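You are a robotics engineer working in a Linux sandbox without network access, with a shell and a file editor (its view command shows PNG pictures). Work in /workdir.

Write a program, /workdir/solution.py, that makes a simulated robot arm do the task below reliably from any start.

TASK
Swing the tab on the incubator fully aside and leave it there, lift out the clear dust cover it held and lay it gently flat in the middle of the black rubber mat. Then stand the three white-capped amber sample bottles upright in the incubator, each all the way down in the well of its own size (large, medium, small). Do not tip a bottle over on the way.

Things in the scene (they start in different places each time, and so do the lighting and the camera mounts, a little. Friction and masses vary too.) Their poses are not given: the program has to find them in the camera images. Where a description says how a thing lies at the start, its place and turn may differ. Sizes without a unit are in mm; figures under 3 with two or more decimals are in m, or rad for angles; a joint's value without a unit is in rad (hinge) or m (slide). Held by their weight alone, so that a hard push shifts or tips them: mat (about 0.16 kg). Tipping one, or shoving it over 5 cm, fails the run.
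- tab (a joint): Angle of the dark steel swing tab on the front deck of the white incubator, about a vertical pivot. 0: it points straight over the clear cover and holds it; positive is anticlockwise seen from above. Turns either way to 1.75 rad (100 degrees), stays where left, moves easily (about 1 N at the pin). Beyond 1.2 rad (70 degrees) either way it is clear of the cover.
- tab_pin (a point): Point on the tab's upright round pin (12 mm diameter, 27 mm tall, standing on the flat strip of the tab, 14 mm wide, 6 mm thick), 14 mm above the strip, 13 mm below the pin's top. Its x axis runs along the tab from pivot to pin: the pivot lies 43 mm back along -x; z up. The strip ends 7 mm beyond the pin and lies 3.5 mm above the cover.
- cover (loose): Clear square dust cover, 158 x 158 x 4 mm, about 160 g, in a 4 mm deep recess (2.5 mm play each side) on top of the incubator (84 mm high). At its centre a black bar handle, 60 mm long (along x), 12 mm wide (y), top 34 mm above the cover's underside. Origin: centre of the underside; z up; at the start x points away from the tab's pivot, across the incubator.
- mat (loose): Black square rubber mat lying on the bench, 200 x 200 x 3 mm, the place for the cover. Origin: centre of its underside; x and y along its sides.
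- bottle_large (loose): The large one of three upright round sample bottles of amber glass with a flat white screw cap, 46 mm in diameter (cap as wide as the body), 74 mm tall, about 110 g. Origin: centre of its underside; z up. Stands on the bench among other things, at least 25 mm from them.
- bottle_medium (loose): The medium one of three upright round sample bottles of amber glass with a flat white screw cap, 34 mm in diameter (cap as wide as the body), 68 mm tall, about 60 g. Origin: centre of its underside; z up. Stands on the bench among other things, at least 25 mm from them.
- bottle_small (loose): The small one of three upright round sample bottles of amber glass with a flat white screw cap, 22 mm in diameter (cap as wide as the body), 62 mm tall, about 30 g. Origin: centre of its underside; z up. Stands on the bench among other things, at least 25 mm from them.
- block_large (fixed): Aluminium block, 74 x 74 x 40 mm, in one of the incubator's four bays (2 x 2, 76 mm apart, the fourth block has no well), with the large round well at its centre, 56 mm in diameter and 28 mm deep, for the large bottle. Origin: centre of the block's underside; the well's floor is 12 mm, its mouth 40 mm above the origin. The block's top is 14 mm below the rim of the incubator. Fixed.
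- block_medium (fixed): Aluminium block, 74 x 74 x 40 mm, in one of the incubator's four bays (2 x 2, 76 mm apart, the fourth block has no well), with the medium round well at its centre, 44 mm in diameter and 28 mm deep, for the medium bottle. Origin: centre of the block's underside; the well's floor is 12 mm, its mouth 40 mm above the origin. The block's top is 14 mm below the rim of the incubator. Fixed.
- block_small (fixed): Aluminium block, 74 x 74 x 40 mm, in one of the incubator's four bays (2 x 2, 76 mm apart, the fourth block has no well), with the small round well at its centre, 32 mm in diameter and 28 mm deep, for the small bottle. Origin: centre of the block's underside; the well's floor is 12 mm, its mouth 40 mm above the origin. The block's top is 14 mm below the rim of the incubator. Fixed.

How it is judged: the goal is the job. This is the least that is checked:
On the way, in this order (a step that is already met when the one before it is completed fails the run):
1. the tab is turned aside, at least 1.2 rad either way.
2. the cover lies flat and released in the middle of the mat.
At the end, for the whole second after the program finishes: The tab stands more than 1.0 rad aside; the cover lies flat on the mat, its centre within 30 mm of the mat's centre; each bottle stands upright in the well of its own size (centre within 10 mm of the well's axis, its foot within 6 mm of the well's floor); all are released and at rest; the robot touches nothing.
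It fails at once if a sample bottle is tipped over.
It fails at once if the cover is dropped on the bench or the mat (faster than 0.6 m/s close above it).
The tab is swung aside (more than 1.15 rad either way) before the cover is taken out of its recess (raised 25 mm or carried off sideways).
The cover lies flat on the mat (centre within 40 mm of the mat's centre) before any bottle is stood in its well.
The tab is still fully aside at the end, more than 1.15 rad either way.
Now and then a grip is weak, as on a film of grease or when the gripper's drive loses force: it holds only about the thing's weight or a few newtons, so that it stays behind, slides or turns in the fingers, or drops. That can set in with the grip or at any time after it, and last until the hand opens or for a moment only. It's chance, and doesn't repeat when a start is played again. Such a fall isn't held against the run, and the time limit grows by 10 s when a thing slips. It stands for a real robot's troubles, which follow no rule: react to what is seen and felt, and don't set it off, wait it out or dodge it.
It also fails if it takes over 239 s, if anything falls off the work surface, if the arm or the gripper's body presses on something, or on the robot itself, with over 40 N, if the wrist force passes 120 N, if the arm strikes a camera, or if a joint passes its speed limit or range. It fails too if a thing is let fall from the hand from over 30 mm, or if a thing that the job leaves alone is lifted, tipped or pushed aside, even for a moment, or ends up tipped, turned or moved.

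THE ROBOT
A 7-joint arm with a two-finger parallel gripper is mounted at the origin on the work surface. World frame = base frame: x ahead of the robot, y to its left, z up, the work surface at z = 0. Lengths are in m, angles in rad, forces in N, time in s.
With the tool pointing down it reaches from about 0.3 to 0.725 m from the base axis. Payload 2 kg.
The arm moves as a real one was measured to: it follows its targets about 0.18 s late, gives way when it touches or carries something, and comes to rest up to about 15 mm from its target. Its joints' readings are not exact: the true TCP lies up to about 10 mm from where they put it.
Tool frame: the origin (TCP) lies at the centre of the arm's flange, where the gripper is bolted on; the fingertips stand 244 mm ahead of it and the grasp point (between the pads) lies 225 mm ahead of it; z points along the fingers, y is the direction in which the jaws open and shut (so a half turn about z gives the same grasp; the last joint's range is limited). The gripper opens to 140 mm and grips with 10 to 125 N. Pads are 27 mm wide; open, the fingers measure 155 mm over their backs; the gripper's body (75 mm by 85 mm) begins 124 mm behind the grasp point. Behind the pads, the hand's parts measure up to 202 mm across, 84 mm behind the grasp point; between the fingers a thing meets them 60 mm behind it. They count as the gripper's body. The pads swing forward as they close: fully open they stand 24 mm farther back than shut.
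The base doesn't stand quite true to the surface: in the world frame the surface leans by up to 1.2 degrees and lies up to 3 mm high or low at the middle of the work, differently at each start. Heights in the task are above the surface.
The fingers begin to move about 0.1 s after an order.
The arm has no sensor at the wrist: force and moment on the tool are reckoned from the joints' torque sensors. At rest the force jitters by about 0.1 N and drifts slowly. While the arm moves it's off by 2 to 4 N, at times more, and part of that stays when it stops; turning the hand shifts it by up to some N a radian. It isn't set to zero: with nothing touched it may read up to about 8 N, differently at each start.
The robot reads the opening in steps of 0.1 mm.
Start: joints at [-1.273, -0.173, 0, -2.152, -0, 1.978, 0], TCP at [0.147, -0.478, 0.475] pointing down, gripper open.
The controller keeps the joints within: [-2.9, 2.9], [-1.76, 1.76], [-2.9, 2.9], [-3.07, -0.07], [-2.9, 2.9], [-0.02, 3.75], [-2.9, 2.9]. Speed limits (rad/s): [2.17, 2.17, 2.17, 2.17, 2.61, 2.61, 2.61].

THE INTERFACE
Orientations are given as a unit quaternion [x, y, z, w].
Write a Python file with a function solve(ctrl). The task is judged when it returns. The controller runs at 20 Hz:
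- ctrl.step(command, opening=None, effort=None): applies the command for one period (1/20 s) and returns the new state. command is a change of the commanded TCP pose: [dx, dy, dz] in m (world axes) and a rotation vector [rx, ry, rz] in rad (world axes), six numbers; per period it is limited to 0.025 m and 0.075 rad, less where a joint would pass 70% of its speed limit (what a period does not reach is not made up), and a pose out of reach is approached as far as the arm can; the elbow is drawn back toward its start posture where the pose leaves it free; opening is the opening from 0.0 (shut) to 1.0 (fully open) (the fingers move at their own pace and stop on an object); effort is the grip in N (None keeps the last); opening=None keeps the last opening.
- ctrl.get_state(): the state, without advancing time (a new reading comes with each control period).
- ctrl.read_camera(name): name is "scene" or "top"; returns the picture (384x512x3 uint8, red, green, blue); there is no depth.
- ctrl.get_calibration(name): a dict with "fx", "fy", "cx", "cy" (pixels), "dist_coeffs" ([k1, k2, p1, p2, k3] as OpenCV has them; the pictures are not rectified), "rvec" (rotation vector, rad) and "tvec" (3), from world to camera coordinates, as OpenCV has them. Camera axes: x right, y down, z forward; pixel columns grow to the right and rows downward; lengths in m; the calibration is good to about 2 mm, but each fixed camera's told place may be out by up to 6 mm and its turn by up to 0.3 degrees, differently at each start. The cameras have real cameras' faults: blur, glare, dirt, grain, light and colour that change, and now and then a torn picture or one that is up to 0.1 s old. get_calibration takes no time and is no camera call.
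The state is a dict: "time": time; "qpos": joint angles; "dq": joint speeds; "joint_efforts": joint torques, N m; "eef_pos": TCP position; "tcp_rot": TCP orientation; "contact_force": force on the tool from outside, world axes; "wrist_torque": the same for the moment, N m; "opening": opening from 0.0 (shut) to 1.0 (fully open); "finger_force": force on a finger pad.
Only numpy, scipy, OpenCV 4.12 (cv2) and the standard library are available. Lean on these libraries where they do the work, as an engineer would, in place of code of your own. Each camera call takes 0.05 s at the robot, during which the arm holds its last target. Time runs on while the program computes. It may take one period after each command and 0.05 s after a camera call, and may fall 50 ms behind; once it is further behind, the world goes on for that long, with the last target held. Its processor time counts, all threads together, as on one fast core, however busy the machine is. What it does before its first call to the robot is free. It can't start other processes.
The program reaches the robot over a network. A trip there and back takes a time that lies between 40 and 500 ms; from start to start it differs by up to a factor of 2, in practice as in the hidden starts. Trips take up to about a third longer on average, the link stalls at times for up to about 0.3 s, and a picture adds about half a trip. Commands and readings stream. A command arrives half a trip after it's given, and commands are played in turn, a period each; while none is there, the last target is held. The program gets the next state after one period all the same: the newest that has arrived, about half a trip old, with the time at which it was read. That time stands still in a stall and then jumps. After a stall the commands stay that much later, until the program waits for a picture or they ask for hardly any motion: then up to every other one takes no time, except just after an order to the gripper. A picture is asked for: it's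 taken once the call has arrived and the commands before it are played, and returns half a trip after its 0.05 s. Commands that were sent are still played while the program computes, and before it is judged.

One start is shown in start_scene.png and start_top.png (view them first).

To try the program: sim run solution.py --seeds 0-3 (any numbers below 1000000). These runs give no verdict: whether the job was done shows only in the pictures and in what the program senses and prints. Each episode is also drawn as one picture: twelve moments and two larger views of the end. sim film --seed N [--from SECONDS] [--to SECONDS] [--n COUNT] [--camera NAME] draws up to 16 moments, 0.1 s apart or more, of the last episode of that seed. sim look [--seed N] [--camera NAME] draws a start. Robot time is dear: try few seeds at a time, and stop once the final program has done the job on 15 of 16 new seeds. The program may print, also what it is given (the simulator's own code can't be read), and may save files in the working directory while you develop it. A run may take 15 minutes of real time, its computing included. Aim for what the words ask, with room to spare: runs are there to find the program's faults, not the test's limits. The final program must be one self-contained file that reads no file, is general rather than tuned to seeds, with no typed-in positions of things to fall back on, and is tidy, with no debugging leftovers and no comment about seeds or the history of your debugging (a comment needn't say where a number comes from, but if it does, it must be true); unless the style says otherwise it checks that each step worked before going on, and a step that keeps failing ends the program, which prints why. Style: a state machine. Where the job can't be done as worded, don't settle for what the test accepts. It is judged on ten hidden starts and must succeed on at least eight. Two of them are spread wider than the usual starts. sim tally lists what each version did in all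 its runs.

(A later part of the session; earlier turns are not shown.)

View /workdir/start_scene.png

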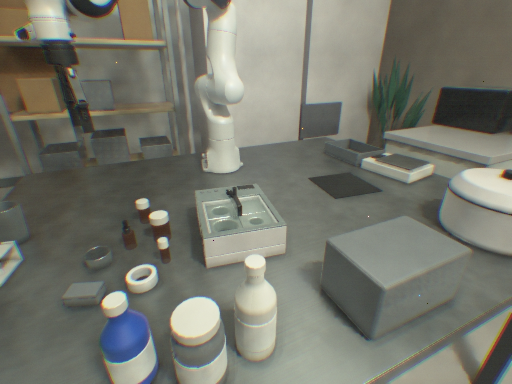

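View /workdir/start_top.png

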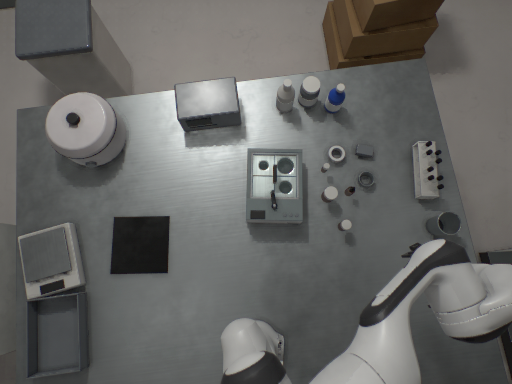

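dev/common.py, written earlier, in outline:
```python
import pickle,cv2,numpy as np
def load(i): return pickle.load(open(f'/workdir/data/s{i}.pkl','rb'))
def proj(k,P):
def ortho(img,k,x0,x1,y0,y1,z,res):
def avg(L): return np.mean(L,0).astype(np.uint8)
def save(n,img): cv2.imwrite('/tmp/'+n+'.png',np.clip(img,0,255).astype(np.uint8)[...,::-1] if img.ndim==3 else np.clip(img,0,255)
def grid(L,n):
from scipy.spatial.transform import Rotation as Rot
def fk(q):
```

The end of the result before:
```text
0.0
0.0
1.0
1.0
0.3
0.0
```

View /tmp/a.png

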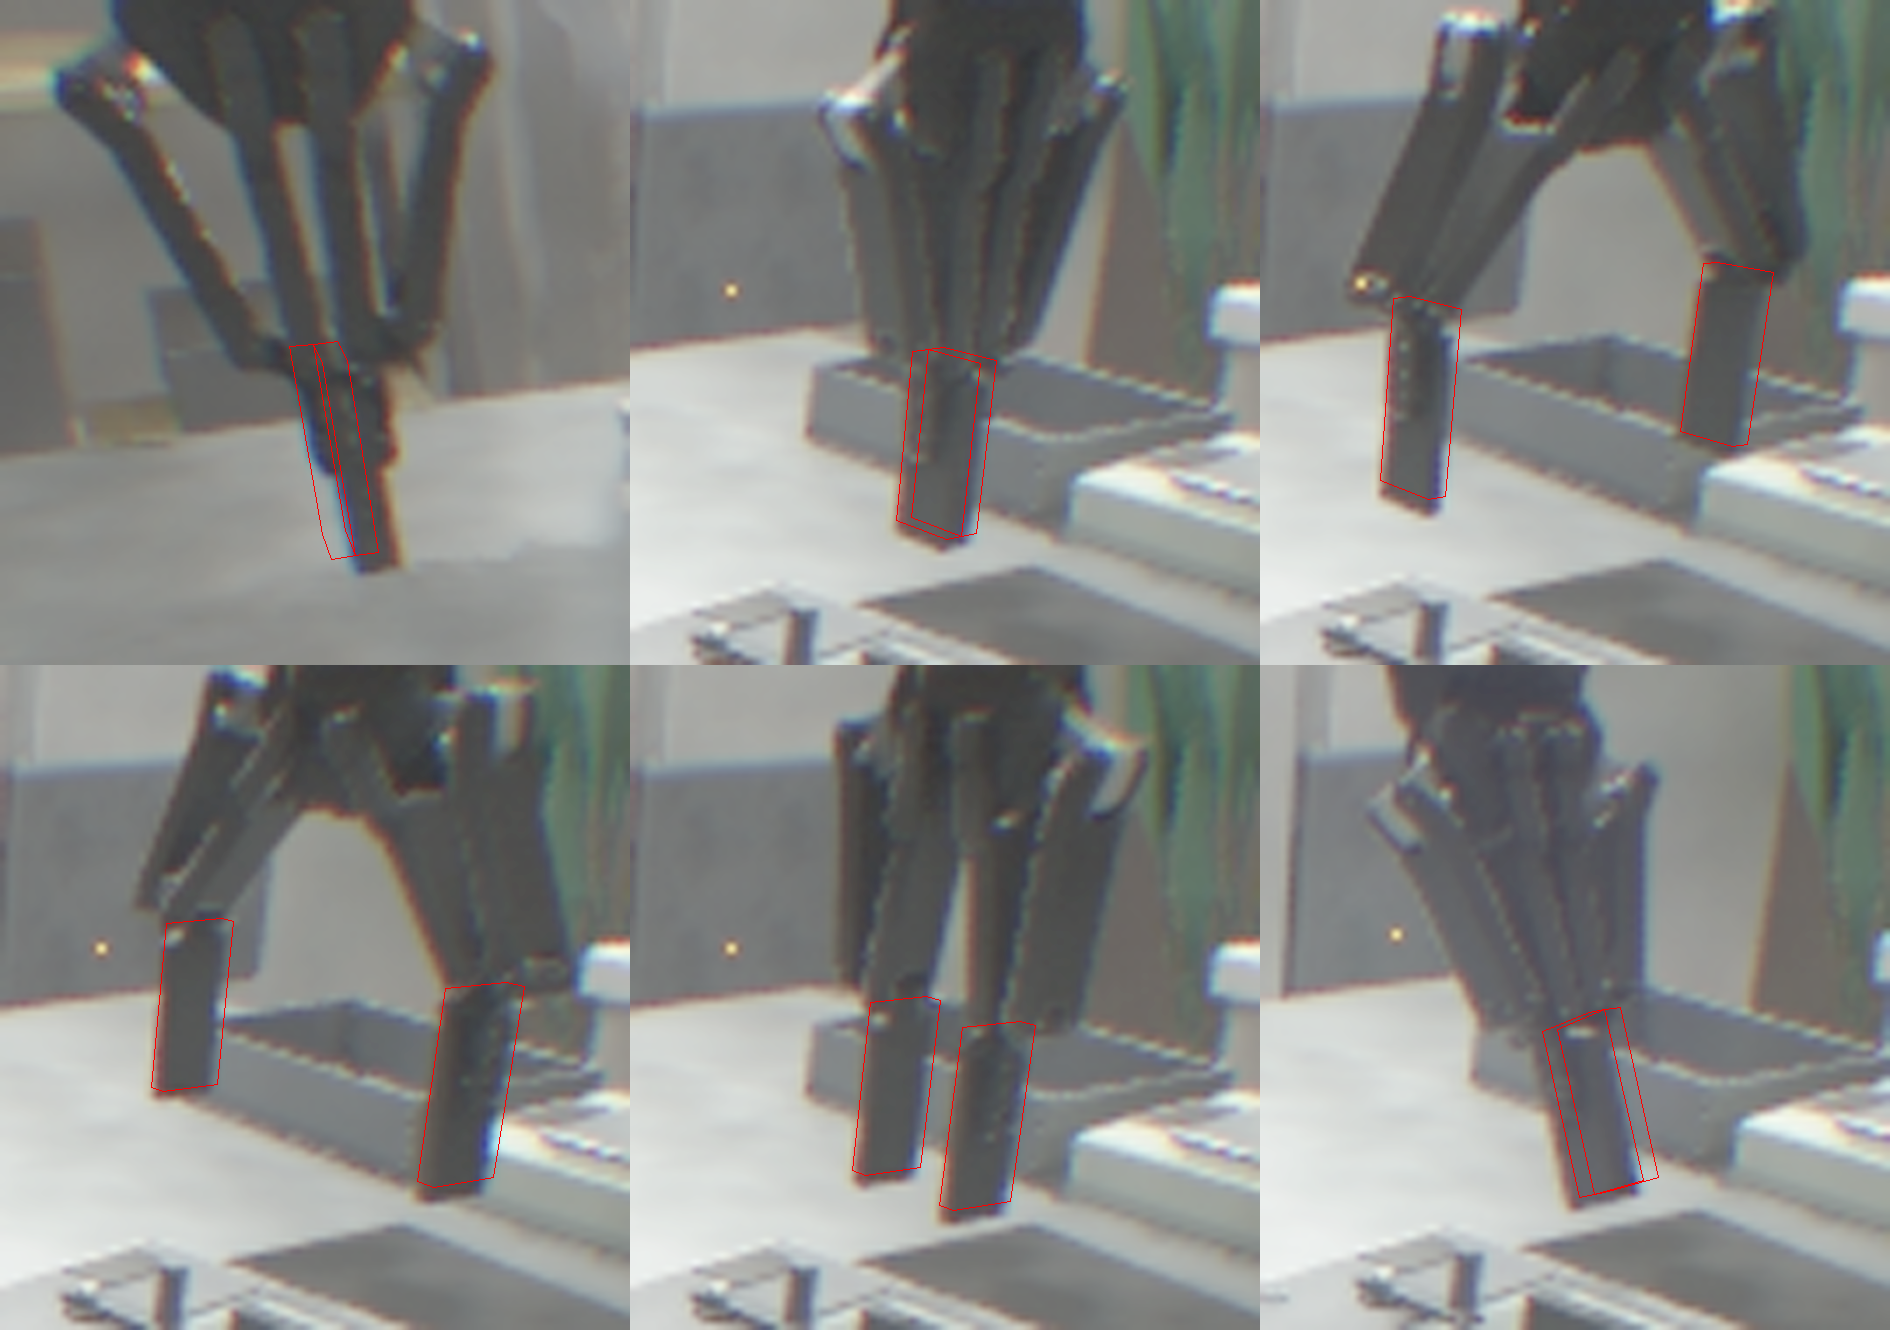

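```bash
mkdir -p /workdir/src; cd /workdir/src; cat > a_geometry.py <<'E'
"""Open the incubator and stand the three sample bottles in their wells.

Survey  keeps one Kalman estimate of the cameras' errors, the joints' offsets, the bench's
        lean and the places of the things. Every sighting and every touch refines it.
Vision  finds things by fitting drawn models of them to the pictures.
Arm     moves the fingertips along straight lines, making up for the joints' friction.
Job     is the state machine.

Places are in the bench frame: the world frame, leaned so that the work surface is z = 0.
"""
import itertools
from collections import namedtuple

import cv2
import numpy as np
from scipy.optimize import brentq, least_squares
from scipy.spatial.transform import Rotation
from scipy.special import expit

PERIOD = 0.05

# The incubator, in its own frame: origin under the middle of the cover, x away from the tab.
DECK = (-0.154, 0.096, -0.095, 0.095)
DISPLAY = (-0.151, -0.121, 0.030, 0.080)
RIM_Z, LEDGE_Z, BLOCK_Z, FLOOR_Z = 0.084, 0.080, 0.070, 0.042
RECESS, OPENING = 0.0815, 0.076                     # half widths
BAYS = [(x, y) for x in (-0.038, 0.038) for y in (-0.038, 0.038)]
PIVOT_X, TAB_LENGTH = -0.107, 0.043
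STRIP_Z, PIN_Z, PIN_WIDTH = 0.0935, 0.1205, 0.012   # heights of their tops
COVER_HALF, HANDLE_HEIGHT, HANDLE_WIDTH = 0.079, 0.034, 0.012
MAT_HALF, MAT_Z = 0.100, 0.003

Bottle = namedtuple("Bottle", "name radius height well")
BOTTLES = (Bottle("large", 0.023, 0.074, 0.028),
           Bottle("medium", 0.017, 0.068, 0.022),
           Bottle("small", 0.011, 0.062, 0.016))
CAP_HEIGHT = 0.015

STROKE, FINGER_LENGTH, PAD_HALF, PAD_THICKNESS = 0.140, 0.244, 0.0135, 0.0075
LINKS = ((0, 0.333, 0), (0, 0, -1), (0, 0.316, 1), (0.0825, 0, 1),
         (-0.0825, 0.384, -1), (0, 0, 1), (0.088, 0.107, 1))    # a, d, twist in quarter turns


class Failure(Exception):
    """A step of the job did not work."""


# ---------------------------------------------------------------------------- geometry

def turn(vector):
    return cv2.Rodrigues(np.asarray(vector, float))[0]


def turn_between(goal, start):
    return Rotation.from_matrix(goal @ start.T).as_rotvec()


def pointing_down(yaw):
    return turn([0, 0, yaw]) @ np.diag([1.0, -1.0, -1.0])


def placed(points, pose):
    """Points of a thing's own frame, with the thing at pose = (x, y, yaw)."""
    return np.asarray(points, float) @ turn([0, 0, pose[2]]).T + [pose[0], pose[1], 0]


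def box(xs, ys, zs):
    return np.array(list(itertools.product(xs, ys, zs)), float)


def square(half, *zs):
    return box((-half, half), (-half, half), zs)


def cylinder(radius, *zs, at=(0, 0), sides=20):
    a = np.arange(sides) * 2 * np.pi / sides
    ring = np.c_[np.cos(a), np.sin(a)] * radius * (1 + (np.pi / sides) ** 2 / 3) + at
    return np.vstack([np.c_[ring, np.full(sides, z)] for z in zs])


def kinematics(q):
    """The flange's position, orientation and Jacobian."""
    pose, axes, origins = np.eye(4), [], []
    for (a, d, twist), angle in zip(LINKS, q):
        c, s, ct = np.cos(angle), np.sin(angle), 1 - abs(twist)
        pose = pose @ np.array([[c, -s, 0, a], [s * ct, c * ct, -twist, -d * twist],
                                [s * twist, c * twist, ct, d * ct], [0, 0, 0, 1]])
        axes.append(pose[:3, 2])
        origins.append(pose[:3, 3])
    axes = np.array(axes)
    jacobian = np.vstack([np.cross(axes, pose[:3, 3] - np.array(origins)).T, axes.T])
    return pose[:3, 3], pose[:3, :3], jacobian


def pad_setback(gap):
    """How much farther back than shut the pads stand: they swing on 100 mm links."""
    return np.sqrt(0.1 ** 2 - 0.005 ** 2) - np.sqrt(0.1 ** 2 - (gap / 2 - 0.005) ** 2)


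# ---------------------------------------------------------------------------- calibration

class Survey:
    """Extended Kalman filter over named blocks of unknowns."""

    MIDDLE = np.array([0.5, 0.0, 0.0])

    def __init__(self, calibrations):
        self.calibrations = calibrations
        self.x, self.cov, self.blocks = np.zeros(0), np.zeros((0, 0)), {}
        for camera in calibrations:                 # turn, place, focal length
            self.add(camera, np.zeros(7), [0.003] * 3 + [0.0035] * 3 + [0.003])
        self.add("bench", np.zeros(3), [0.01, 0.01, 0.002])
        self.add("joints", np.zeros(7), 0.005)

    def __getitem__(self, name):
        return self.x[self.blocks[name]].copy()

    def add(self, name, value, sigma):
        """Start a block, or start it afresh."""
        if name not in self.blocks:
            self.blocks[name] = slice(len(self.x), len(self.x) + len(value))
            self.x, self.cov = np.r_[self.x, value], np.pad(self.cov, (0, len(value)))
        block = self.blocks[name]
        self.x[block] = value
        self.cov[block], self.cov[:, block] = 0, 0
        self.cov[block, block] = np.eye(len(value)) * np.square(sigma)

    def observe(self, predict, seen, sigma, gate=4.0):
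        """Take in a measurement of predict(), unless it is too unlikely."""
        start, expected = self.x, np.ravel(predict())
        slopes = np.zeros((len(expected), len(start)))
        for i, nudge in enumerate(np.eye(len(start)) * 1e-5):
            self.x = start + nudge
            slopes[:, i] = (np.ravel(predict()) - expected) / 1e-5
        self.x = start
        surprise = np.ravel(seen) - expected
        weight = np.linalg.inv(slopes @ self.cov @ slopes.T + np.eye(len(expected)) * np.square(sigma))
        if surprise @ weight @ surprise > gate ** 2 + len(expected):
            return False
        gain = self.cov @ slopes.T @ weight
        self.x, self.cov = start + gain @ surprise, self.cov - gain @ slopes @ self.cov
        return True

    def bench_pose(self):
        roll, pitch, height = self["bench"]
        lean = turn([roll, pitch, 0])
        return self.MIDDLE - lean @ self.MIDDLE + [0, 0, height], lean

    def view(self, camera):
        told, error = self.calibrations[camera], self[camera]
        origin, lean = self.bench_pose()
        rotation = turn(told["rvec"])
        place = -rotation.T @ told["tvec"] + error[3:6]
        return View(turn(error[:3]) @ rotation @ lean, lean.T @ (place - origin),
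                    np.array([told["fx"], told["fy"]]) * (1 + error[6]), np.array([told["cx"], told["cy"]]))

    def hand(self, q):
        """Where the shut fingertips truly are at these joint readings, and how they are turned."""
        origin, lean = self.bench_pose()
        flange, rotation, _ = kinematics(q + self["joints"])
        return lean.T @ (flange + FINGER_LENGTH * rotation[:, 2] - origin), lean.T @ rotation


class View(namedtuple("View", "rotation place focal centre")):
    """A pinhole camera in the bench frame."""

    def pixels(self, points):
        local = (points - self.place) @ self.rotation.T
        return local[..., :2] / local[..., 2:] * self.focal + self.centre

    def sample(self, image, points):
        """The image's values at a two-dimensional array of points."""
        return cv2.remap(image, self.pixels(points).astype(np.float32), None, cv2.INTER_LINEAR,
                         borderMode=cv2.BORDER_REPLICATE)

E
cat > b_vision.py <<'E'

# ---------------------------------------------------------------------------- vision

Picture = namedtuple("Picture", "grey amber")
Fit = namedtuple("Fit", "params shades explained")
COLOUR_FRINGE = {"top": 0.0008, "scene": 0.0077}    # red is magnified and blue shrunk by this
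BLUR = 0.75                                         # pixels


def develop(frames, camera, calibration):
    """Merge frames, undo the lens's faults, and split into brightness and amber tint."""
    merged = np.median(np.array(frames, np.float32), axis=0)
    size = merged.shape[1::-1]
    lens = np.array([[calibration["fx"], 0, calibration["cx"]],
                     [0, calibration["fy"], calibration["cy"]], [0, 0, 1]])
    channels = []
    for i, sign in enumerate((1, 0, -1)):
        zoom = 1 + sign * COLOUR_FRINGE[camera]
        maps = cv2.initUndistortRectifyMap(lens * [zoom, zoom, 1], np.asarray(calibration["dist_coeffs"], float),
                                           None, lens, size, cv2.CV_32FC1)
        channels.append(cv2.remap(merged[..., i], *maps, cv2.INTER_LINEAR, borderMode=cv2.BORDER_REPLICATE))
    red, green, blue = (np.log(cv2.GaussianBlur(c, (0, 0), 0.6) + 15) for c in channels)
    tint = red - (green + blue) / 2
    coarse = np.clip(tint * 250 + 128, 0, 255).astype(np.uint8)
    usual = cv2.GaussianBlur(cv2.medianBlur(coarse, 61).astype(np.float32), (0, 0), 3)
    return Picture(sum(channels) / 3, tint - (usual - 128) / 250)


def floor_grid(xs, ys, step, z):
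    x, y = np.meshgrid(np.arange(*xs, step), np.arange(*ys, step), indexing="ij")
    return np.dstack([x, y, np.full_like(x, z)])


def outside(outline, pixels):
    """How far the pixels lie outside the convex hull of the outline's points."""
    hull = outline[cv2.convexHull(outline.astype(np.float32), returnPoints=False)[:, 0]]
    edges = np.roll(hull, -1, axis=0) - hull
    normals = np.array([edges[:, 1], -edges[:, 0]]).T / (np.hypot(*edges.T)[:, None] + 1e-12)
    return (normals @ pixels.T - (normals * hull).sum(1)[:, None]).max(0)


def pixels_near(outline, margin, shape):
    low = np.maximum(outline.min(0) - abs(margin), 0).astype(int)
    high = np.minimum(outline.max(0) + abs(margin) + 1, shape[::-1]).astype(int)
    pixels = np.mgrid[low[0]:high[0], low[1]:high[1]].reshape(2, -1).T
    return pixels[outside(outline, pixels) < margin]


def draw(layers, pixels):
    """Each shade's share of each pixel. Layers run from back to front: (shade, outline, clips...)."""
    shares, free = {}, np.ones(len(pixels))
    for shade, *outlines in reversed(layers):
        cover = np.prod([expit(-1.7 * outside(o, pixels) / BLUR) for o in outlines], axis=0)
        shares[shade] = shares.get(shade, 0) + free * cover
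        free = free * (1 - cover)
    return shares, free


def fit_model(images, pixels, model, start, prior, search=0, backdrop=None):
    """Fit model(params) -> layers to the images. The shades are free, the first two params shift
    the drawing in the picture, and prior is how far each param may be expected to stray."""
    start, prior, stack = np.array(start, float), np.array(prior, float), np.dstack(images)

    def values(image, at):
        return image[np.clip(at[..., 1], 0, image.shape[0] - 1), np.clip(at[..., 0], 0, image.shape[1] - 1)]

    def design(params, at):
        shares, free = draw(model(params[2:]), at - params[:2])
        ground = np.c_[np.ones(len(at)), (at - at.mean(0)) / 30]
        if backdrop is not None:
            behind = values(backdrop, at)[:, None] / 100
            ground = np.c_[ground, behind, behind * ground[:, 2:]]
        return list(shares), np.c_[np.array(list(shares.values())).T, free[:, None] * ground]

    def solve_shades(basis, data, weights):
        weighted = basis * weights[:, None] ** 2
        return np.linalg.solve(weighted.T @ basis + 1e-4 * np.eye(basis.shape[1]), weighted.T @ data)

    def misfit(params, at, weights):
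        basis, data = design(params, at)[1], values(stack, at)
        return data - basis @ solve_shades(basis, data, weights)

    def spread(at):
        data = values(stack, at)
        if backdrop is None:
            return data - data.mean(0)
        basis = np.c_[np.ones(len(at)), values(backdrop, at) / 100]
        return data - basis @ solve_shades(basis, data, np.ones(len(at)))

    params, weights = start.copy(), np.ones(len(pixels))
    if search:
        shifts = np.mgrid[-search:search + 1, -search:search + 1].reshape(2, -1).T
        basis, left = design(start, pixels)[1], []
        for shift in shifts:
            if backdrop is not None:
                rest = misfit(start + np.r_[shift, np.zeros(len(start) - 2)], pixels + shift, weights)
            else:
                data = values(stack, pixels + shift)
                rest = data - basis @ solve_shades(basis, data, weights)
            left.append((np.square(rest).sum() + len(rest)) / (np.square(spread(pixels + shift)).sum() + 1))
        best = shifts[np.argmin(left)]
        params[:2] += best
        pixels = pixels + best
    for _ in range(3):
        error = np.linalg.norm(misfit(params, pixels, weights), axis=1)
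        scale = 2 * np.median(error) + 0.2 * np.sqrt(np.mean(error ** 2)) + 2
        weights = 1 / np.sqrt(1 + (error / (2 * scale)) ** 2)
        params = least_squares(
            lambda p: np.r_[(misfit(p, pixels, weights) * weights[:, None]).ravel() / scale, (p - start) / prior],
            params, x_scale=prior, max_nfev=4, xtol=1e-3, ftol=1e-3).x
    names, basis = design(params, pixels)
    shades = solve_shades(basis, values(stack, pixels), weights)
    explained = 1 - np.square(misfit(params, pixels, weights)).sum() / (np.square(spread(pixels)).sum() + 1)
    return Fit(params, dict(zip(names, shades)), explained)


def in_view(view, layers, pose=(0, 0, 0)):
    return [(shade, *(view.pixels(placed(s, pose)) for s in shapes)) for shade, *shapes in layers]


def tab_layers(angle):
    pose = (PIVOT_X, 0, angle)
    return [("tab", placed(cylinder(0.010, RIM_Z, STRIP_Z, sides=10), pose)),
            ("tab", placed(box((0, TAB_LENGTH + 0.007), (-0.007, 0.007), (STRIP_Z - 0.006, STRIP_Z)), pose)),
            ("screw", placed(cylinder(0.005, STRIP_Z + 0.002, sides=8), pose)),
            ("pin", placed(cylinder(PIN_WIDTH / 2, STRIP_Z, PIN_Z, at=(TAB_LENGTH, 0), sides=8), pose))]


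def handle_shape(base_z):
    return box((-0.03, 0.03), (-HANDLE_WIDTH / 2, HANDLE_WIDTH / 2), (base_z + 0.004, base_z + HANDLE_HEIGHT))


def incubator_layers(wells, tab, cover):
    """wells: bay -> radius; cover: the cover's pose in the incubator's frame, or None."""
    mouth = square(OPENING, LEDGE_Z)
    layers = [("end", box(DECK[1:2], DECK[2:], (0, RIM_Z))),
              ("side", box(DECK[:2], DECK[2:3], (0, RIM_Z))),
              ("deck", box(DECK[:2], DECK[2:], [RIM_Z])),
              ("display", box(DISPLAY[:2], DISPLAY[2:], [RIM_Z + 0.0005])),
              ("ledge", square(RECESS, RIM_Z)),
              ("gaps", mouth, square(RECESS, RIM_Z))]
    for bay in BAYS:
        layers.append((("block", bay), square(0.037, BLOCK_Z) + [*bay, 0], mouth))
        if bay in wells:
            layers.append((("well", bay), cylinder(wells[bay], BLOCK_Z, at=bay), mouth))
    layers += tab_layers(tab)
    if cover is not None:
        layers.append(("handle", placed(handle_shape(LEDGE_Z), cover)))
    return layers


def bottle_layers(bottle, radius=None):
    radius, neck = radius or bottle.radius, bottle.height - CAP_HEIGHT
    return [("glass", cylinder(radius, 0, neck)), ("foot", cylinder(radius, 0)),
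            ("cap side", cylinder(radius, neck, bottle.height)), ("cap", cylinder(radius, bottle.height))]


def local_contrast(grey):
    level = np.log(grey + 20)
    return level - cv2.GaussianBlur(level, (0, 0), 5)


def match_turned(image, view, template, corner, step, z, yaws):
    """Best (score, x, y, yaw) on the bench of a template whose first cell lies at corner."""
    grid, found = floor_grid((-0.45, 0.45), (-0.7, 0.7), step, z), []
    for yaw in yaws:
        pose = (*Survey.MIDDLE[:2], yaw)
        scores = cv2.matchTemplate(view.sample(image, placed(grid, pose)), template, cv2.TM_CCOEFF_NORMED)
        _, score, _, (j, i) = cv2.minMaxLoc(scores)
        found.append((score, *placed(grid[i, j] - [*corner, 0], pose)[:2], yaw))
    return max(found)


def find_mat(picture, view):
    step = 0.004
    grid = floor_grid((-0.112, 0.113), (-0.112, 0.113), step, 0)
    template = cv2.GaussianBlur((np.abs(grid).max(2) > MAT_HALF).astype(np.float32), (0, 0), 0.8)
    score, *pose = match_turned(np.log(picture.grey + 20), view, template, grid[0, 0, :2], step, MAT_Z,
                                np.arange(-0.78, 0.79, 0.06))
    if score < 0.75:
        raise Failure("the mat is not to be seen")
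    return np.array(pose)


def find_incubator(picture, view):
    """Rough pose of the shut incubator."""
    step = 0.003
    grid = floor_grid(DECK[:2], DECK[2:], step, 0)
    layers = incubator_layers(dict.fromkeys(BAYS, 0.018), 0, (0, 0, 0))
    shares, _ = draw([(shade, *(s[:, :2] / step for s in shapes)) for shade, *shapes in layers[2:]],
                     grid[..., :2].reshape(-1, 2) / step)
    tones = {"display": -1, "tab": -1, "pin": -1, "handle": -1, "ledge": 0.4, "block": 0.3, "well": -0.1}
    template = sum(share * tones.get(shade[0] if isinstance(shade, tuple) else shade, 0)
                   for shade, share in shares.items()).reshape(grid.shape[:2]).astype(np.float32)
    template -= cv2.GaussianBlur(template, (0, 0), 5)
    score, *pose = match_turned(local_contrast(picture.grey), view, template, grid[0, 0, :2], step, RIM_Z,
                                np.arange(-0.9, 0.91, 0.05))
    if score < 0.4:
        raise Failure("the incubator is not to be seen")
    return np.array(pose)


def find_wells(picture, view, pose):
    """Which bay belongs to which bottle: the choice whose rims show the clearest steps to dark."""
    level = np.log(picture.grey + 20)

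    def step_to_dark(bay, radius):
        inner, outer = view.sample(level, placed(
            [cylinder(radius + d, BLOCK_Z, at=bay, sides=36) for d in (-0.003, 0.003)], pose))
        return np.clip(outer - inner, -0.1, 0.15).mean()

    steps = {(bay, b): step_to_dark(bay, b.well) for bay in BAYS for b in BOTTLES}
    ranked = sorted(((sum(steps[pair] for pair in zip(bays, BOTTLES)), bays)
                     for bays in itertools.permutations(BAYS, 3)), reverse=True)
    return dict(zip(BOTTLES, ranked[0][1])), ranked[0][0] - ranked[1][0]


def fit_incubator(picture, view, pose, wells, tab, cover, search, free):
    """Params: shift; then changes of yaw, the tab's angle, and the cover's x and y (if free)."""
    def model(p):
        p = p if free else np.zeros(4)
        moved = None if cover is None else np.add(cover, [p[2], p[3], 0])
        return in_view(view, incubator_layers(wells, tab + p[1], moved), np.add(pose, [0, 0, p[0]]))

    outline = view.pixels(placed(box(DECK[:2], DECK[2:], (RIM_Z,) if free else (RIM_Z - 0.02, RIM_Z)), pose))
    pixels = pixels_near(outline, -1.5, picture.grey.shape)
    prior = [5, 5] + [0.05, 0.3, 0.002, 0.002] * free
    return fit_model([picture.grey], pixels, model, np.zeros(len(prior)), prior, search)


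def bottle_scores(top, scene, top_view, scene_view, bottle, grid):
    """For each place of the grid: how much it looks like this bottle standing there."""
    step, r, h = grid[1, 0, 0] - grid[0, 0, 0], bottle.radius, bottle.height

    # From above: a plain disc with an edge all round, be it lighter or darker than the bench.
    level = top_view.sample(np.log(top.grey + 20), grid + [0, 0, h])
    slope = cv2.Sobel(level, cv2.CV_32F, 0, 1) / 8 + 1j * cv2.Sobel(level, cv2.CV_32F, 1, 0) / 8
    edges = slope ** 2 / (np.abs(slope) ** 2 + 0.03 ** 2)
    n = int(r / step) + 4
    offset = np.add.outer(np.arange(-n, n + 1), 1j * np.arange(-n, n + 1)) * step
    ring = np.exp(-((np.abs(offset) - r) / 0.002) ** 2)
    ring = ring / ring.sum() * np.exp(2j * np.angle(offset))
    core = 1.0 * (np.abs(offset) < r - 0.005)
    rim = cv2.filter2D(edges.real.copy(), -1, ring.real.copy()) + cv2.filter2D(edges.imag.copy(), -1, ring.imag.copy())
    rough = cv2.filter2D(np.abs(edges), -1, core / core.sum())

    # From the side: amber of the right width under a cap that is lighter and not amber.
    toward = (scene_view.place - grid) * [1, 1, 0]
    toward /= np.linalg.norm(toward, axis=2, keepdims=True)
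    across = np.cross([0, 0, 1], toward)

    def mean_at(image, sideways, heights, front):
        return np.mean([scene_view.sample(image, grid + front * toward + s * across + [0, 0, z])
                        for s in sideways for z in heights], axis=0)

    amber = cv2.GaussianBlur(scene.amber, (0, 0), 0.7)
    amber = np.clip(amber / np.maximum(0.7 * cv2.dilate(amber, np.ones((15, 15))), 0.1), 0, 1)
    light = np.log(scene.grey + 20)
    body = (-0.65 * r, 0, 0.65 * r), np.linspace(0.01, h - CAP_HEIGHT - 0.006, 4), 0.75 * r
    cap = (-0.6 * r, 0, 0.6 * r), (h - 0.009, h - 0.002, h + 0.004), 0.75 * r
    beside = mean_at(amber, (-r - 0.005, r + 0.005), (0.015, 0.03), 0)
    glass = mean_at(amber, *body) - 0.7 * beside - mean_at(amber, *cap)
    pale = np.clip(mean_at(light, *cap) - mean_at(light, *body), -0.5, 0.2)
    return 1.5 * (rim - 0.7 * rough) + glass + pale


def fit_bottle(picture, view, bottle, place, search):
    """Params: shift, then the radius."""
    pose = (*place, 0)
    outline = view.pixels(placed(cylinder(bottle.radius, 0, bottle.height), pose))
    return fit_model([picture.grey, picture.amber * 100], pixels_near(outline, 2.5, picture.grey.shape),
                     lambda p: in_view(view, bottle_layers(bottle, p[0]), pose),
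                     [0, 0, bottle.radius], [2, 2, 0.002], search)


def find_bottles(top, scene, top_view, scene_view, wanted, incubator):
    """Rough places and scores of the wanted bottles: the best set in which none overlap."""
    grid = floor_grid((0.15, 0.76), (-0.62, 0.3), 0.002, 0)
    local = placed(grid - [*incubator[:2], 0], (0, 0, -incubator[2]))
    allowed = ((np.abs(local[..., 1]) > DECK[3]) | (local[..., 0] < DECK[0]) | (local[..., 0] > DECK[1]))
    options = []
    for bottle in wanted:
        scores = np.where(allowed, bottle_scores(top, scene, top_view, scene_view, bottle, grid), -9)
        peaks = []
        for _ in range(4):
            best = np.unravel_index(scores.argmax(), scores.shape)
            peaks.append((scores[best], grid[best][:2]))
            scores[np.linalg.norm(grid - grid[best], axis=2) < 0.025] = -9
        options.append(peaks)
    sets = [s for s in itertools.product(*options)
            if all(np.linalg.norm(a[1] - b[1]) > 0.035 for a, b in itertools.combinations(s, 2))]
    return dict(zip(wanted, max(sets, key=lambda s: sum(score for score, _ in s)))), options

E
cd ../dev; cat > tv.py <<'E'
from common import *
import time,sys
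exec(open('../src/a_geometry.py').read()+open('../src/b_vision.py').read())
cv2.setNumThreads(1)
def ov(img,layers,sh,c,hw,Z,col=(255,0,0),o=None):
    c=np.round(c).astype(int)
    if o is None: o=cv2.resize(cv2.getRectSubPix(img,(2*hw[0]+1,2*hw[1]+1),(float(c[0]),float(c[1]))),None,fx=Z,fy=Z,interpolation=cv2.INTER_CUBIC)
    for l in layers: cv2.polylines(o,[cv2.convexHull((((l[1]+sh-c+hw)+.5)*Z*16-8).astype(np.int32))],True,col,1,cv2.LINE_AA,4)
    return o
if __name__=='__main__':
  A=[];B=[];C=[]
  for i in range(int(sys.argv[1]),int(sys.argv[2])):
    d=load(i);t0=time.process_time();cal={c:d[c+'_cal'] for c in('top','scene')};S=Survey(cal)
    top,scene=(develop(d[c][:3],c,cal[c]) for c in cal)
    tv=S.view('top');mat=find_mat(top,tv);inc=find_incubator(top,tv);t1=time.process_time()
    f=fit_incubator(top,tv,inc,{},0,(0,0,0),1,True)
    S.add('inc',inc,[.02,.02,.1]);K=square(.07,RIM_Z)
    S.observe(lambda:S.view('top').pixels(placed(K,S['inc'])),tv.pixels(placed(K,inc+[0,0,f.params[2]]))+f.params[:2],.3)
    inc=S['inc'];bays,mg=find_wells(top,tv,inc);W={bays[b]:b.well for b in BOTTLES}
    f=fit_incubator(top,tv,inc,W,f.params[3],(0,0,0),0,True);S.add('inc',inc,[.02,.02,.1])
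    S.observe(lambda:S.view('top').pixels(placed(K,S['inc'])),tv.pixels(placed(K,inc+[0,0,f.params[2]]))+f.params[:2],.3)
    inc=S['inc'];tab=f.params[3]+0;
    f2=fit_incubator(top,S.view('top'),inc,W,0,(0,0,0),0,True);tab=f2.params[3];cov=(*f2.params[4:6],0)
    A.append(ov(avg(d['top']),in_view(S.view('top'),incubator_layers(W,tab,cov),inc),0,tv.pixels(placed([-.03,0,.08],inc)),(36,44),4))
    sv=S.view('scene');g=fit_incubator(scene,sv,inc,W,tab,cov,8,False);c=sv.pixels(placed([0,0,RIM_Z],inc))
    B.append(ov(avg(d['scene']),in_view(sv,incubator_layers(W,tab,cov),inc),g.params[:2],c,(62,42),4))
    ok=S.observe(lambda:S.view('scene').pixels(placed([0,0,RIM_Z],S['inc'])),c+g.params[:2],.3);t2=time.process_time()
    print(i,'wellmargin %.3f'%mg,'top %.2f'%f.explained,f.params,'scene %.2f'%g.explained,g.params,ok)
    fb,opt=find_bottles(top,scene,S.view('top'),S.view('scene'),BOTTLES,S['inc']);t3=time.process_time()
    o=None;o2=None
    for b,op in zip(BOTTLES,opt):
        sc,p=fb[b];tv,sv=S.view('top'),S.view('scene');ft=fit_bottle(top,tv,b,p,1);fs=fit_bottle(scene,sv,b,p,2)
        print('   %-6s %.2f'%(b.name,sc),np.round([x[0] for x in op],2),p,'top %.2f'%ft.explained,ft.params*[1,1,1e3],'scene %.2f'%fs.explained,fs.params*[1,1,1e3])
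        o=ov(avg(d['top']),in_view(tv,bottle_layers(b)[3:],(*p,0)),ft.params[:2],(325,195),(65,70),2,o=o)
        o2=ov(avg(d['scene']),in_view(sv,bottle_layers(b)[:3:2],(*p,0)),fs.params[:2],(165,235),(95,70),2,o=o2)
    C.append(np.hstack([o,o2]));print('   time %.2f %.2f %.2f %.2f'%(t1-t0,t2-t1,t3-t2,time.process_time()-t3),'mat',mat)
  save('a',grid(A,6));save('b',grid(B,4));save('c',grid(C,3))
E
OMP_NUM_THREADS=1 python3 tv.py 0 24
```

```text
0 wellmargin 0.127 top 0.73 [-0.0307  0.1322  0.0002 -0.0124  0.0022 -0.    ] scene 0.86 [-1.9539 -4.007 ] True
   large  1.93 [1.93 0.72 0.44 0.4 ] [ 0.362 -0.316] top 0.92 [-0.1043 -0.2248 21.408 ] scene 0.93 [-0.7523  1.1203 23.0977]
   medium 1.81 [1.81 1.28 0.69 0.65] [ 0.676 -0.22 ] top 0.95 [ 0.1531 -0.2856 15.1679] scene 0.92 [-1.2535  2.1089 16.3956]
   small  1.99 [1.99 1.19 1.11 1.11] [ 0.562 -0.224] top 0.96 [-0.1263 -0.4424  8.9739] scene 0.93 [-0.6418  1.3425 10.4716]
   time 0.47 0.79 0.89 0.16 mat [0.5379 0.403  0.06  ]
1 wellmargin 0.152 top 0.81 [ 0.1312  0.2529 -0.0016  0.0032  0.0012 -0.0009] scene 0.87 [-1.2353  3.5213] True
   large  1.87 [1.87 0.81 0.75 0.69] [ 0.562 -0.422] top 0.97 [-0.8133  0.4557 21.5239] scene 0.94 [-2.1123  1.714  22.5882]
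   medium 1.96 [1.96 1.39 0.91 0.85] [ 0.346 -0.35 ] top 0.96 [-0.3078  0.0561 14.9341] scene 0.89 [-1.9791 -0.0852 16.42  ]
   small  1.78 [1.78 1.22 1.18 0.97] [ 0.446 -0.382] top 0.96 [-0.3128 -0.048   8.9902] scene 0.89 [-1.9565  0.8046 10.1011]
   time 0.45 0.72 0.94 0.18 mat [0.394 0.412 0.   ]
2 wellmargin 0.149 top 0.81 [-0.0446  0.0156 -0.0008  0.0021  0.0011 -0.0008] scene 0.75 [-1.9422 -1.3072] True
   large  2.15 [2.15 0.85 0.79 0.46] [ 0.628 -0.22 ] top 0.97 [ 0.3377 -0.0608 21.6498] scene 0.93 [ 0.9963  1.9051 22.2245]
   medium 2.07 [2.07 1.37 0.87 0.57] [ 0.366 -0.284] top 0.96 [ 0.3045 -0.201  15.3251] scene 0.87 [ 1.4204  2.9785 16.4617]
   small  1.95 [1.95 1.16 1.03 0.85] [ 0.56  -0.432] top 0.95 [ 0.2341 -0.1097  9.1915] scene 0.84 [ 3.1986  4.3163 10.4061]
   time 0.47 0.67 0.91 0.17 mat [ 0.4741  0.4275 -0.18  ]
3 wellmargin 0.142 top 0.80 [-0.0595 -0.0366 -0.0003  0.0003 -0.0007 -0.0022] scene 0.63 [1.9473 0.7836] True
   large  2.11 [2.11 0.84 0.58 0.54] [ 0.46  -0.328] top 0.98 [-0.0619 -0.2623 21.162 ] scene 0.62 [ 0.7708  1.9096 22.6499]
   medium 2.15 [2.15 1.35 0.74 0.69] [ 0.302 -0.336] top 0.97 [-0.1808 -0.332  15.2367] scene 0.80 [ 1.019   3.2646 17.5322]
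   small  2.20 [2.2  1.22 1.17 0.84] [ 0.544 -0.316] top 0.96 [ 0.2507 -0.205   9.1144] scene 0.89 [ 0.5993  1.0384 10.5855]
   time 0.47 0.73 0.88 0.16 mat [ 0.4201  0.2372 -0.06  ]
4 wellmargin 0.154 top 0.82 [ 0.7538  0.8337 -0.0234  0.0378  0.0006  0.0007] scene 0.72 [ 0.6615 -1.053 ] True
   large  1.83 [1.83 0.91 0.78 0.78] [ 0.514 -0.37 ] top 0.94 [ 0.1325 -0.3212 20.9796] scene 0.94 [-1.7105 -0.2742 22.0633]
   medium 1.72 [1.72 1.04 1.03 0.91] [ 0.342 -0.3  ] top 0.93 [ 0.0827 -0.0872 17.986 ] scene 0.97 [-1.4337 -1.6159 15.726 ]
   small  1.67 [1.67 0.87 0.83 0.76] [ 0.572 -0.284] top 0.93 [-0.1514 -0.2349  8.9674] scene 0.89 [-0.2936 -0.0082  9.2274]
   time 0.46 0.72 0.93 0.16 mat [0.57  0.224 0.   ]
5 wellmargin 0.148 top 0.83 [ 0.0585  0.1927 -0.0019 -0.0017  0.001  -0.0011] scene 0.83 [0.4576 0.3217] True
   large  1.90 [1.9  0.63 0.6  0.56] [ 0.55  -0.416] top 0.98 [-0.604  -0.0209 21.5056] scene 0.92 [-1.0771  4.7434 23.4049]
   medium 1.87 [1.87 1.2  0.7  0.68] [ 0.346 -0.356] top 0.95 [-0.0005 -0.0857 15.1989] scene 0.90 [-1.887   2.6308 17.1768]
   small  2.13 [2.13 1.23 1.08 1.  ] [ 0.478 -0.228] top 0.97 [ 0.0133 -0.3158  9.0492] scene 0.92 [-1.0625  2.1527 10.3256]
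   time 0.47 0.72 0.89 0.17 mat [0.5387 0.464  0.12  ]
6 wellmargin 0.153 top 0.87 [ 0.1236  0.359  -0.0024  0.0156  0.0007 -0.0001] scene 0.84 [0.8463 0.2137] True
   large  2.22 [2.22 0.72 0.69 0.65] [ 0.49  -0.428] top 0.94 [ 0.3793 -0.1636 21.6966] scene 0.96 [-0.2692 -0.2266 22.2009]
   medium 1.81 [1.81 1.24 0.79 0.75] [ 0.444 -0.164] top 0.94 [-0.161  -0.1191 14.988 ] scene 0.95 [ 0.365  -1.0845 15.3706]
   small  1.34 [1.34 1.02 0.95 0.93] [ 0.448 -0.248] top 0.88 [-0.3828 -0.2067 12.0442] scene 0.96 [ 0.4085 -1.0487  8.9473]
   time 0.47 0.86 0.95 0.17 mat [0.6133 0.2152 0.06  ]
7 wellmargin 0.118 top 0.88 [-0.5077 -1.3053  0.0164 -0.0207 -0.0019 -0.0014] scene 0.85 [ 1.1107 -1.6787] True
   large  2.25 [2.25 0.77 0.58 0.52] [ 0.57  -0.324] top 0.98 [ 0.0661 -0.0055 22.6262] scene 0.93 [-0.3526  2.6782 22.4778]
   medium 2.18 [2.18 1.42 0.73 0.63] [ 0.39  -0.276] top 0.99 [ 0.1598 -0.2596 17.3083] scene 0.94 [-0.0545  2.4756 16.7503]
   small  2.00 [2.   1.35 1.2  0.83] [ 0.396 -0.156] top 0.97 [-0.3605  0.194   8.7785] scene 0.92 [ 0.5756  1.4992 10.0685]
   time 0.46 0.81 0.91 0.17 mat [0.534 0.376 0.   ]
8 wellmargin 0.151 top 0.90 [ 0.2076 -0.0484 -0.0046  0.001   0.0001  0.0005] scene 0.85 [1.629  2.1896] True
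   large  1.87 [1.87 0.72 0.59 0.55] [ 0.56  -0.142] top 0.95 [-0.0108 -0.239  21.4346] scene 0.89 [ 0.7059  0.3006 22.121 ]
   medium 1.81 [1.81 1.14 1.05 0.6 ] [ 0.412 -0.356] top 0.96 [ 0.4789 -0.0109 15.5143] scene 0.84 [ 0.4486 -0.7168 15.7331]
   small  1.79 [1.79 1.22 0.96 0.78] [ 0.568 -0.308] top 0.94 [ 0.3799 -0.2064  9.5075] scene 0.80 [ 0.2705 -0.0181 10.0993]
   time 0.47 0.73 0.92 0.16 mat [0.4714 0.4431 0.06  ]
9 wellmargin 0.163 top 0.82 [ 0.1002  0.2732 -0.0018 -0.0074  0.0012 -0.0001] scene 0.76 [-1.9265 -0.2383] True
   large  2.26 [2.26 0.86 0.61 0.58] [ 0.572 -0.384] top 0.95 [ 0.2429 -0.3053 21.5212] scene 0.92 [ 0.6554 -1.2655 22.1722]
   medium 2.21 [2.21 1.3  0.66 0.66] [ 0.582 -0.226] top 0.94 [ 0.1783 -0.2634 15.5042] scene 0.89 [-0.2671 -0.6771 16.0714]
   small  2.09 [2.09 1.2  1.13 0.79] [ 0.536 -0.438] top 0.93 [ 0.4293 -0.5244  9.0303] scene 0.87 [ 1.319  -1.2661 10.4834]
   time 0.47 0.74 0.90 0.17 mat [ 0.4696  0.3945 -0.06  ]
10 wellmargin 0.176 top 0.84 [-0.0654  0.2732 -0.0008 -0.0002  0.0016 -0.0006] scene 0.86 [2.525  0.1042] True
   large  2.22 [2.22 0.81 0.72 0.64] [ 0.304 -0.338] top 0.96 [-0.3208 -0.0286 20.9759] scene 0.91 [-0.2507 -0.1439 22.7495]
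   medium 2.17 [2.17 1.36 1.18 0.7 ] [ 0.378 -0.292] top 0.94 [ 0.0054 -0.2373 17.8676] scene 0.92 [-0.7105  0.0801 16.5548]
   small  2.03 [2.03 1.36 1.18 1.01] [ 0.402 -0.406] top 0.95 [-0.2581  0.2911  8.8698] scene 0.90 [-0.1416  0.4968 10.7003]
   time 0.46 0.74 0.93 0.16 mat [ 0.4272  0.2816 -0.18  ]
11 wellmargin 0.153 top 0.87 [0.0297 0.2454 0.0003 0.0133 0.0006 0.0016] scene 0.75 [-0.6951  2.6241] True
   large  1.72 [1.72 0.87 0.82 0.68] [ 0.434 -0.36 ] top 0.86 [ 0.5742  0.0015 21.3976] scene 0.75 [-1.3673 -0.3266 22.0883]
   medium 1.45 [1.45 1.09 0.82 0.81] [ 0.372 -0.208] top 0.69 [ 0.1906 -0.1872 15.6217] scene 0.95 [-0.1731 -0.3812 15.5722]
   small  1.95 [1.95 0.99 0.84 0.79] [ 0.49  -0.334] top 0.89 [ 0.0917 -0.2174  9.0307] scene 0.84 [0.3912 1.9023 9.5791]
   time 0.47 0.86 0.95 0.16 mat [0.526 0.388 0.   ]
12 wellmargin 0.163 top 0.81 [0.0238 0.0082 0.0006 0.0061 0.     0.001 ] scene 0.83 [-0.6465  1.4346] True
   large  2.14 [2.14 0.68 0.58 0.57] [ 0.608 -0.25 ] top 0.93 [ 0.0059 -0.2219 23.1335] scene 0.92 [ 0.2292 -0.71   22.4216]
   medium 1.57 [1.57 1.24 0.94 0.72] [ 0.486 -0.436] top 0.80 [ 0.5644 -0.5394 18.262 ] scene 0.93 [ 0.2657 -0.4984 17.0463]
   small  1.18 [1.24 1.18 1.17 1.09] [ 0.444 -0.204] top 0.96 [-0.1356 -0.0894 10.1532] scene 0.76 [-0.083   0.0201 12.3507]
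   time 0.49 0.81 0.92 0.17 mat [0.4922 0.3818 0.12  ]
13 wellmargin 0.161 top 0.78 [-0.0085  0.1125 -0.0026 -0.0202  0.0007 -0.0007] scene 0.76 [-1.611  0.074] True
   large  2.24 [2.24 0.89 0.45 0.43] [ 0.658 -0.286] top 0.95 [ 0.0238  0.0279 21.4025] scene 0.93 [ 0.4142 -0.3495 22.2071]
   medium 2.23 [2.23 1.26 0.92 0.57] [ 0.466 -0.29 ] top 0.94 [ 0.3042 -0.2002 15.2651] scene 0.88 [ 0.3181 -0.2096 16.7159]
   small  1.99 [1.99 1.34 1.11 0.91] [ 0.508 -0.344] top 0.92 [ 0.2733 -0.2236  8.906 ] scene 0.89 [ 0.934  -0.1155 10.4931]
   time 0.49 0.79 0.94 0.16 mat [ 0.5249  0.3233 -0.12  ]
14 wellmargin 0.166 top 0.87 [ 0.1158 -0.0736 -0.0014 -0.0039 -0.0011  0.0012] scene 0.85 [-1.5115  0.983 ] True
   large  2.12 [2.12 0.76 0.74 0.57] [ 0.346 -0.28 ] top 0.96 [ 0.3587  0.1152 21.0386] scene 0.94 [-0.0541  0.2468 22.5704]
   medium 1.53 [1.53 1.34 0.8  0.64] [ 0.478 -0.38 ] top 0.91 [ 0.4754 -0.0699 15.2265] scene 0.92 [ 0.675  -0.2537 16.6107]
   small  1.12 [1.32 1.12 1.01 1.  ] [ 0.55  -0.244] top 0.91 [ 0.2591  0.3187 11.7765] scene 0.92 [ 0.0744 -0.8227 10.92  ]
   time 0.45 0.76 0.91 0.16 mat [0.4655 0.2839 0.24  ]
15 wellmargin 0.155 top 0.90 [ 0.111  -0.0294 -0.0009 -0.012  -0.0004  0.0011] scene 0.85 [-1.3733  2.137 ] True
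   large  1.76 [1.76 0.63 0.5  0.48] [ 0.426 -0.488] top 0.80 [-0.179   0.3628 20.6323] scene 0.93 [ 0.1389  3.9077 22.658 ]
   medium 1.35 [1.35 1.15 0.74 0.67] [ 0.566 -0.292] top 0.71 [-0.5822  0.3646 14.0342] scene 0.91 [ 0.1277  2.0701 16.7275]
   small  1.35 [1.35 1.09 1.07 0.91] [ 0.468 -0.324] top 0.91 [-0.4104 -0.2722 10.2464] scene 0.74 [ 0.1073  1.3813 12.6248]
   time 0.48 0.72 0.91 0.17 mat [ 0.5448  0.4217 -0.12  ]
16 wellmargin 0.168 top 0.84 [ 0.1574  0.0389 -0.002   0.0051  0.0009  0.0024] scene 0.86 [3.5035 1.8703] True
   large  0.94 [0.94 0.63 0.48 0.47] [ 0.336 -0.34 ] top 0.90 [-0.3404 -0.1707 20.7539] scene 0.70 [ 0.3417 -1.1    21.5602]
   medium 1.24 [1.24 0.79 0.71 0.56] [ 0.406 -0.346] top 0.94 [ 0.2439 -0.1633 15.3239] scene 0.87 [ 1.2866 -1.3599 16.9805]
   small  2.02 [2.02 1.2  0.84 0.7 ] [ 0.526 -0.288] top 0.94 [-0.0033 -0.0446 11.5517] scene 0.94 [ 1.4469 -1.4023 10.3958]
   time 0.48 0.77 0.95 0.17 mat [ 0.4408  0.3892 -0.24  ]
17 wellmargin 0.148 top 0.81 [-0.083   0.1134  0.0003  0.0037  0.0016 -0.0015] scene 0.81 [0.005  2.0724] True
   large  2.03 [2.03 0.83 0.68 0.64] [ 0.362 -0.302] top 0.97 [-0.042   0.1326 21.235 ] scene 0.94 [-1.7212  1.6976 22.9306]
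   medium 1.72 [1.72 1.33 1.03 0.76] [ 0.474 -0.388] top 0.98 [-0.1373 -0.3614 15.5591] scene 0.92 [-2.4696  3.0682 16.8425]
   small  1.54 [1.54 1.29 1.19 1.09] [ 0.376 -0.426] top 0.93 [-0.7873 -0.1991 12.3119] scene 0.78 [-2.4864  3.0864 10.8031]
   time 0.49 0.73 0.95 0.16 mat [ 0.3349  0.2864 -0.06  ]
18 wellmargin 0.155 top 0.82 [ 0.2412  0.1352 -0.0045  0.0191  0.0002 -0.0002] scene 0.75 [0.1623 0.6009] True
   large  1.31 [1.31 0.9  0.74 0.68] [ 0.502 -0.292] top 0.75 [-0.1496 -0.3276 21.7048] scene 0.56 [-0.0714  1.5412 21.5168]
   medium 1.16 [1.16 1.03 0.87 0.83] [ 0.544 -0.224] top 0.84 [ 0.0502 -0.1102 15.4805] scene 0.95 [ 0.0481  0.8421 15.4775]
   small  1.24 [1.24 1.24 0.8  0.77] [ 0.366 -0.29 ] top 0.81 [-0.1759 -0.6456  9.7821] scene 0.91 [-0.4166 -0.4931  9.8492]
   time 0.49 0.72 0.93 0.17 mat [ 0.3986  0.3467 -0.06  ]
19 wellmargin 0.143 top 0.89 [ 0.2881 -0.0046 -0.004   0.0311 -0.0001  0.0025] scene 0.88 [-2.8383 -1.5177] True
   large  1.35 [1.35 0.72 0.61 0.55] [ 0.456 -0.312] top 0.91 [-0.7765 -0.349  20.2702] scene 0.88 [ 1.1317  1.6985 24.768 ]
   medium 1.92 [1.92 1.16 0.75 0.61] [ 0.584 -0.362] top 0.87 [-0.0975 -0.2658 15.7036] scene 0.92 [-0.2815  2.053  17.0739]
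   small  1.87 [1.87 1.28 1.14 0.72] [ 0.538 -0.22 ] top 0.96 [-0.2362  0.041   8.9179] scene 0.89 [-0.0077  1.8517 11.249 ]
   time 0.48 0.75 0.93 0.17 mat [0.4735 0.4071 0.06  ]
20 wellmargin 0.160 top 0.89 [ 0.0916 -0.1022 -0.0013  0.0009  0.001   0.0017] scene 0.84 [0.5071 0.7939] True
   large  2.08 [2.08 0.76 0.69 0.62] [ 0.488 -0.296] top 0.95 [ 0.5576 -0.4618 22.0129] scene 0.90 [ 0.3491 -1.3415 21.7816]
   medium 1.52 [1.52 1.3  0.95 0.77] [ 0.444 -0.464] top 0.95 [ 0.299  -0.3293 16.7267] scene 0.91 [ 1.6291 -3.5746 15.6998]
   small  1.72 [1.72 0.94 0.85 0.77] [ 0.446 -0.394] top 0.96 [ 0.1377 -0.087  10.0633] scene 0.93 [ 1.3386 -2.8121  9.7391]
   time 0.48 0.71 0.92 0.17 mat [ 0.4018  0.3431 -0.18  ]
21 wellmargin 0.157 top 0.91 [ 0.0022 -0.1156 -0.0011  0.0053 -0.0009 -0.0002] scene 0.71 [-3.239  -1.2318] True
   large  2.00 [2.   0.82 0.74 0.47] [ 0.462 -0.126] top 0.93 [ 0.0494 -0.0241 20.8728] scene 0.92 [-0.0986 -1.0565 22.4059]
   medium 2.27 [2.27 1.26 0.62 0.56] [ 0.556 -0.298] top 0.96 [-0.0066 -0.2221 15.6595] scene 0.93 [-0.0262 -1.0157 16.6849]
   small  2.06 [2.06 1.3  0.99 0.91] [ 0.296 -0.298] top 0.93 [ 0.0779 -0.1703  8.8603] scene 0.92 [ 0.0962 -1.8078 10.1466]
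   time 0.46 0.74 1.00 0.16 mat [ 0.511  0.429 -0.18 ]
22 wellmargin 0.103 top 0.89 [-0.6004 -1.2908  0.008  -0.0081 -0.0018 -0.0009] scene 0.73 [1.7873 1.2901] True
   large  2.12 [2.12 0.89 0.61 0.58] [ 0.464 -0.49 ] top 0.96 [ 0.3554  0.1724 21.4846] scene 0.94 [ 2.0873 -1.3759 22.6979]
   medium 2.23 [2.23 1.4  0.81 0.78] [ 0.486 -0.288] top 0.96 [ 0.6463 -0.0631 15.4444] scene 0.87 [ 0.416  -0.9103 16.471 ]
   small  1.97 [1.97 1.31 1.1  1.05] [ 0.596 -0.206] top 0.95 [ 0.2993 -0.252   9.4362] scene 0.86 [ 0.5506 -0.4678 10.0274]
   time 0.49 0.94 1.00 0.19 mat [0.5541 0.4    0.06  ]
23 wellmargin 0.158 top 0.88 [ 0.2199 -0.1768 -0.0036  0.0264 -0.0029  0.0015] scene 0.82 [ 2.6939 -1.742 ] True
   large  1.63 [1.63 0.82 0.57 0.55] [ 0.598 -0.322] top 0.84 [ 0.0858  0.636  20.1181] scene 0.95 [ 0.6608 -1.198  22.5751]
   medium 1.81 [1.81 1.24 0.8  0.79] [ 0.474 -0.432] top 0.89 [ 0.9443  0.1629 15.0186] scene 0.79 [ 0.3902 -1.1294 16.946 ]
   small  1.95 [1.95 1.47 1.35 0.91] [ 0.336 -0.254] top 0.97 [ 0.0092  0.0182 11.3094] scene 0.96 [ 0.3158  0.6873 10.4164]
   time 0.51 0.92 0.99 0.18 mat [0.5813 0.3238 0.18  ]
```

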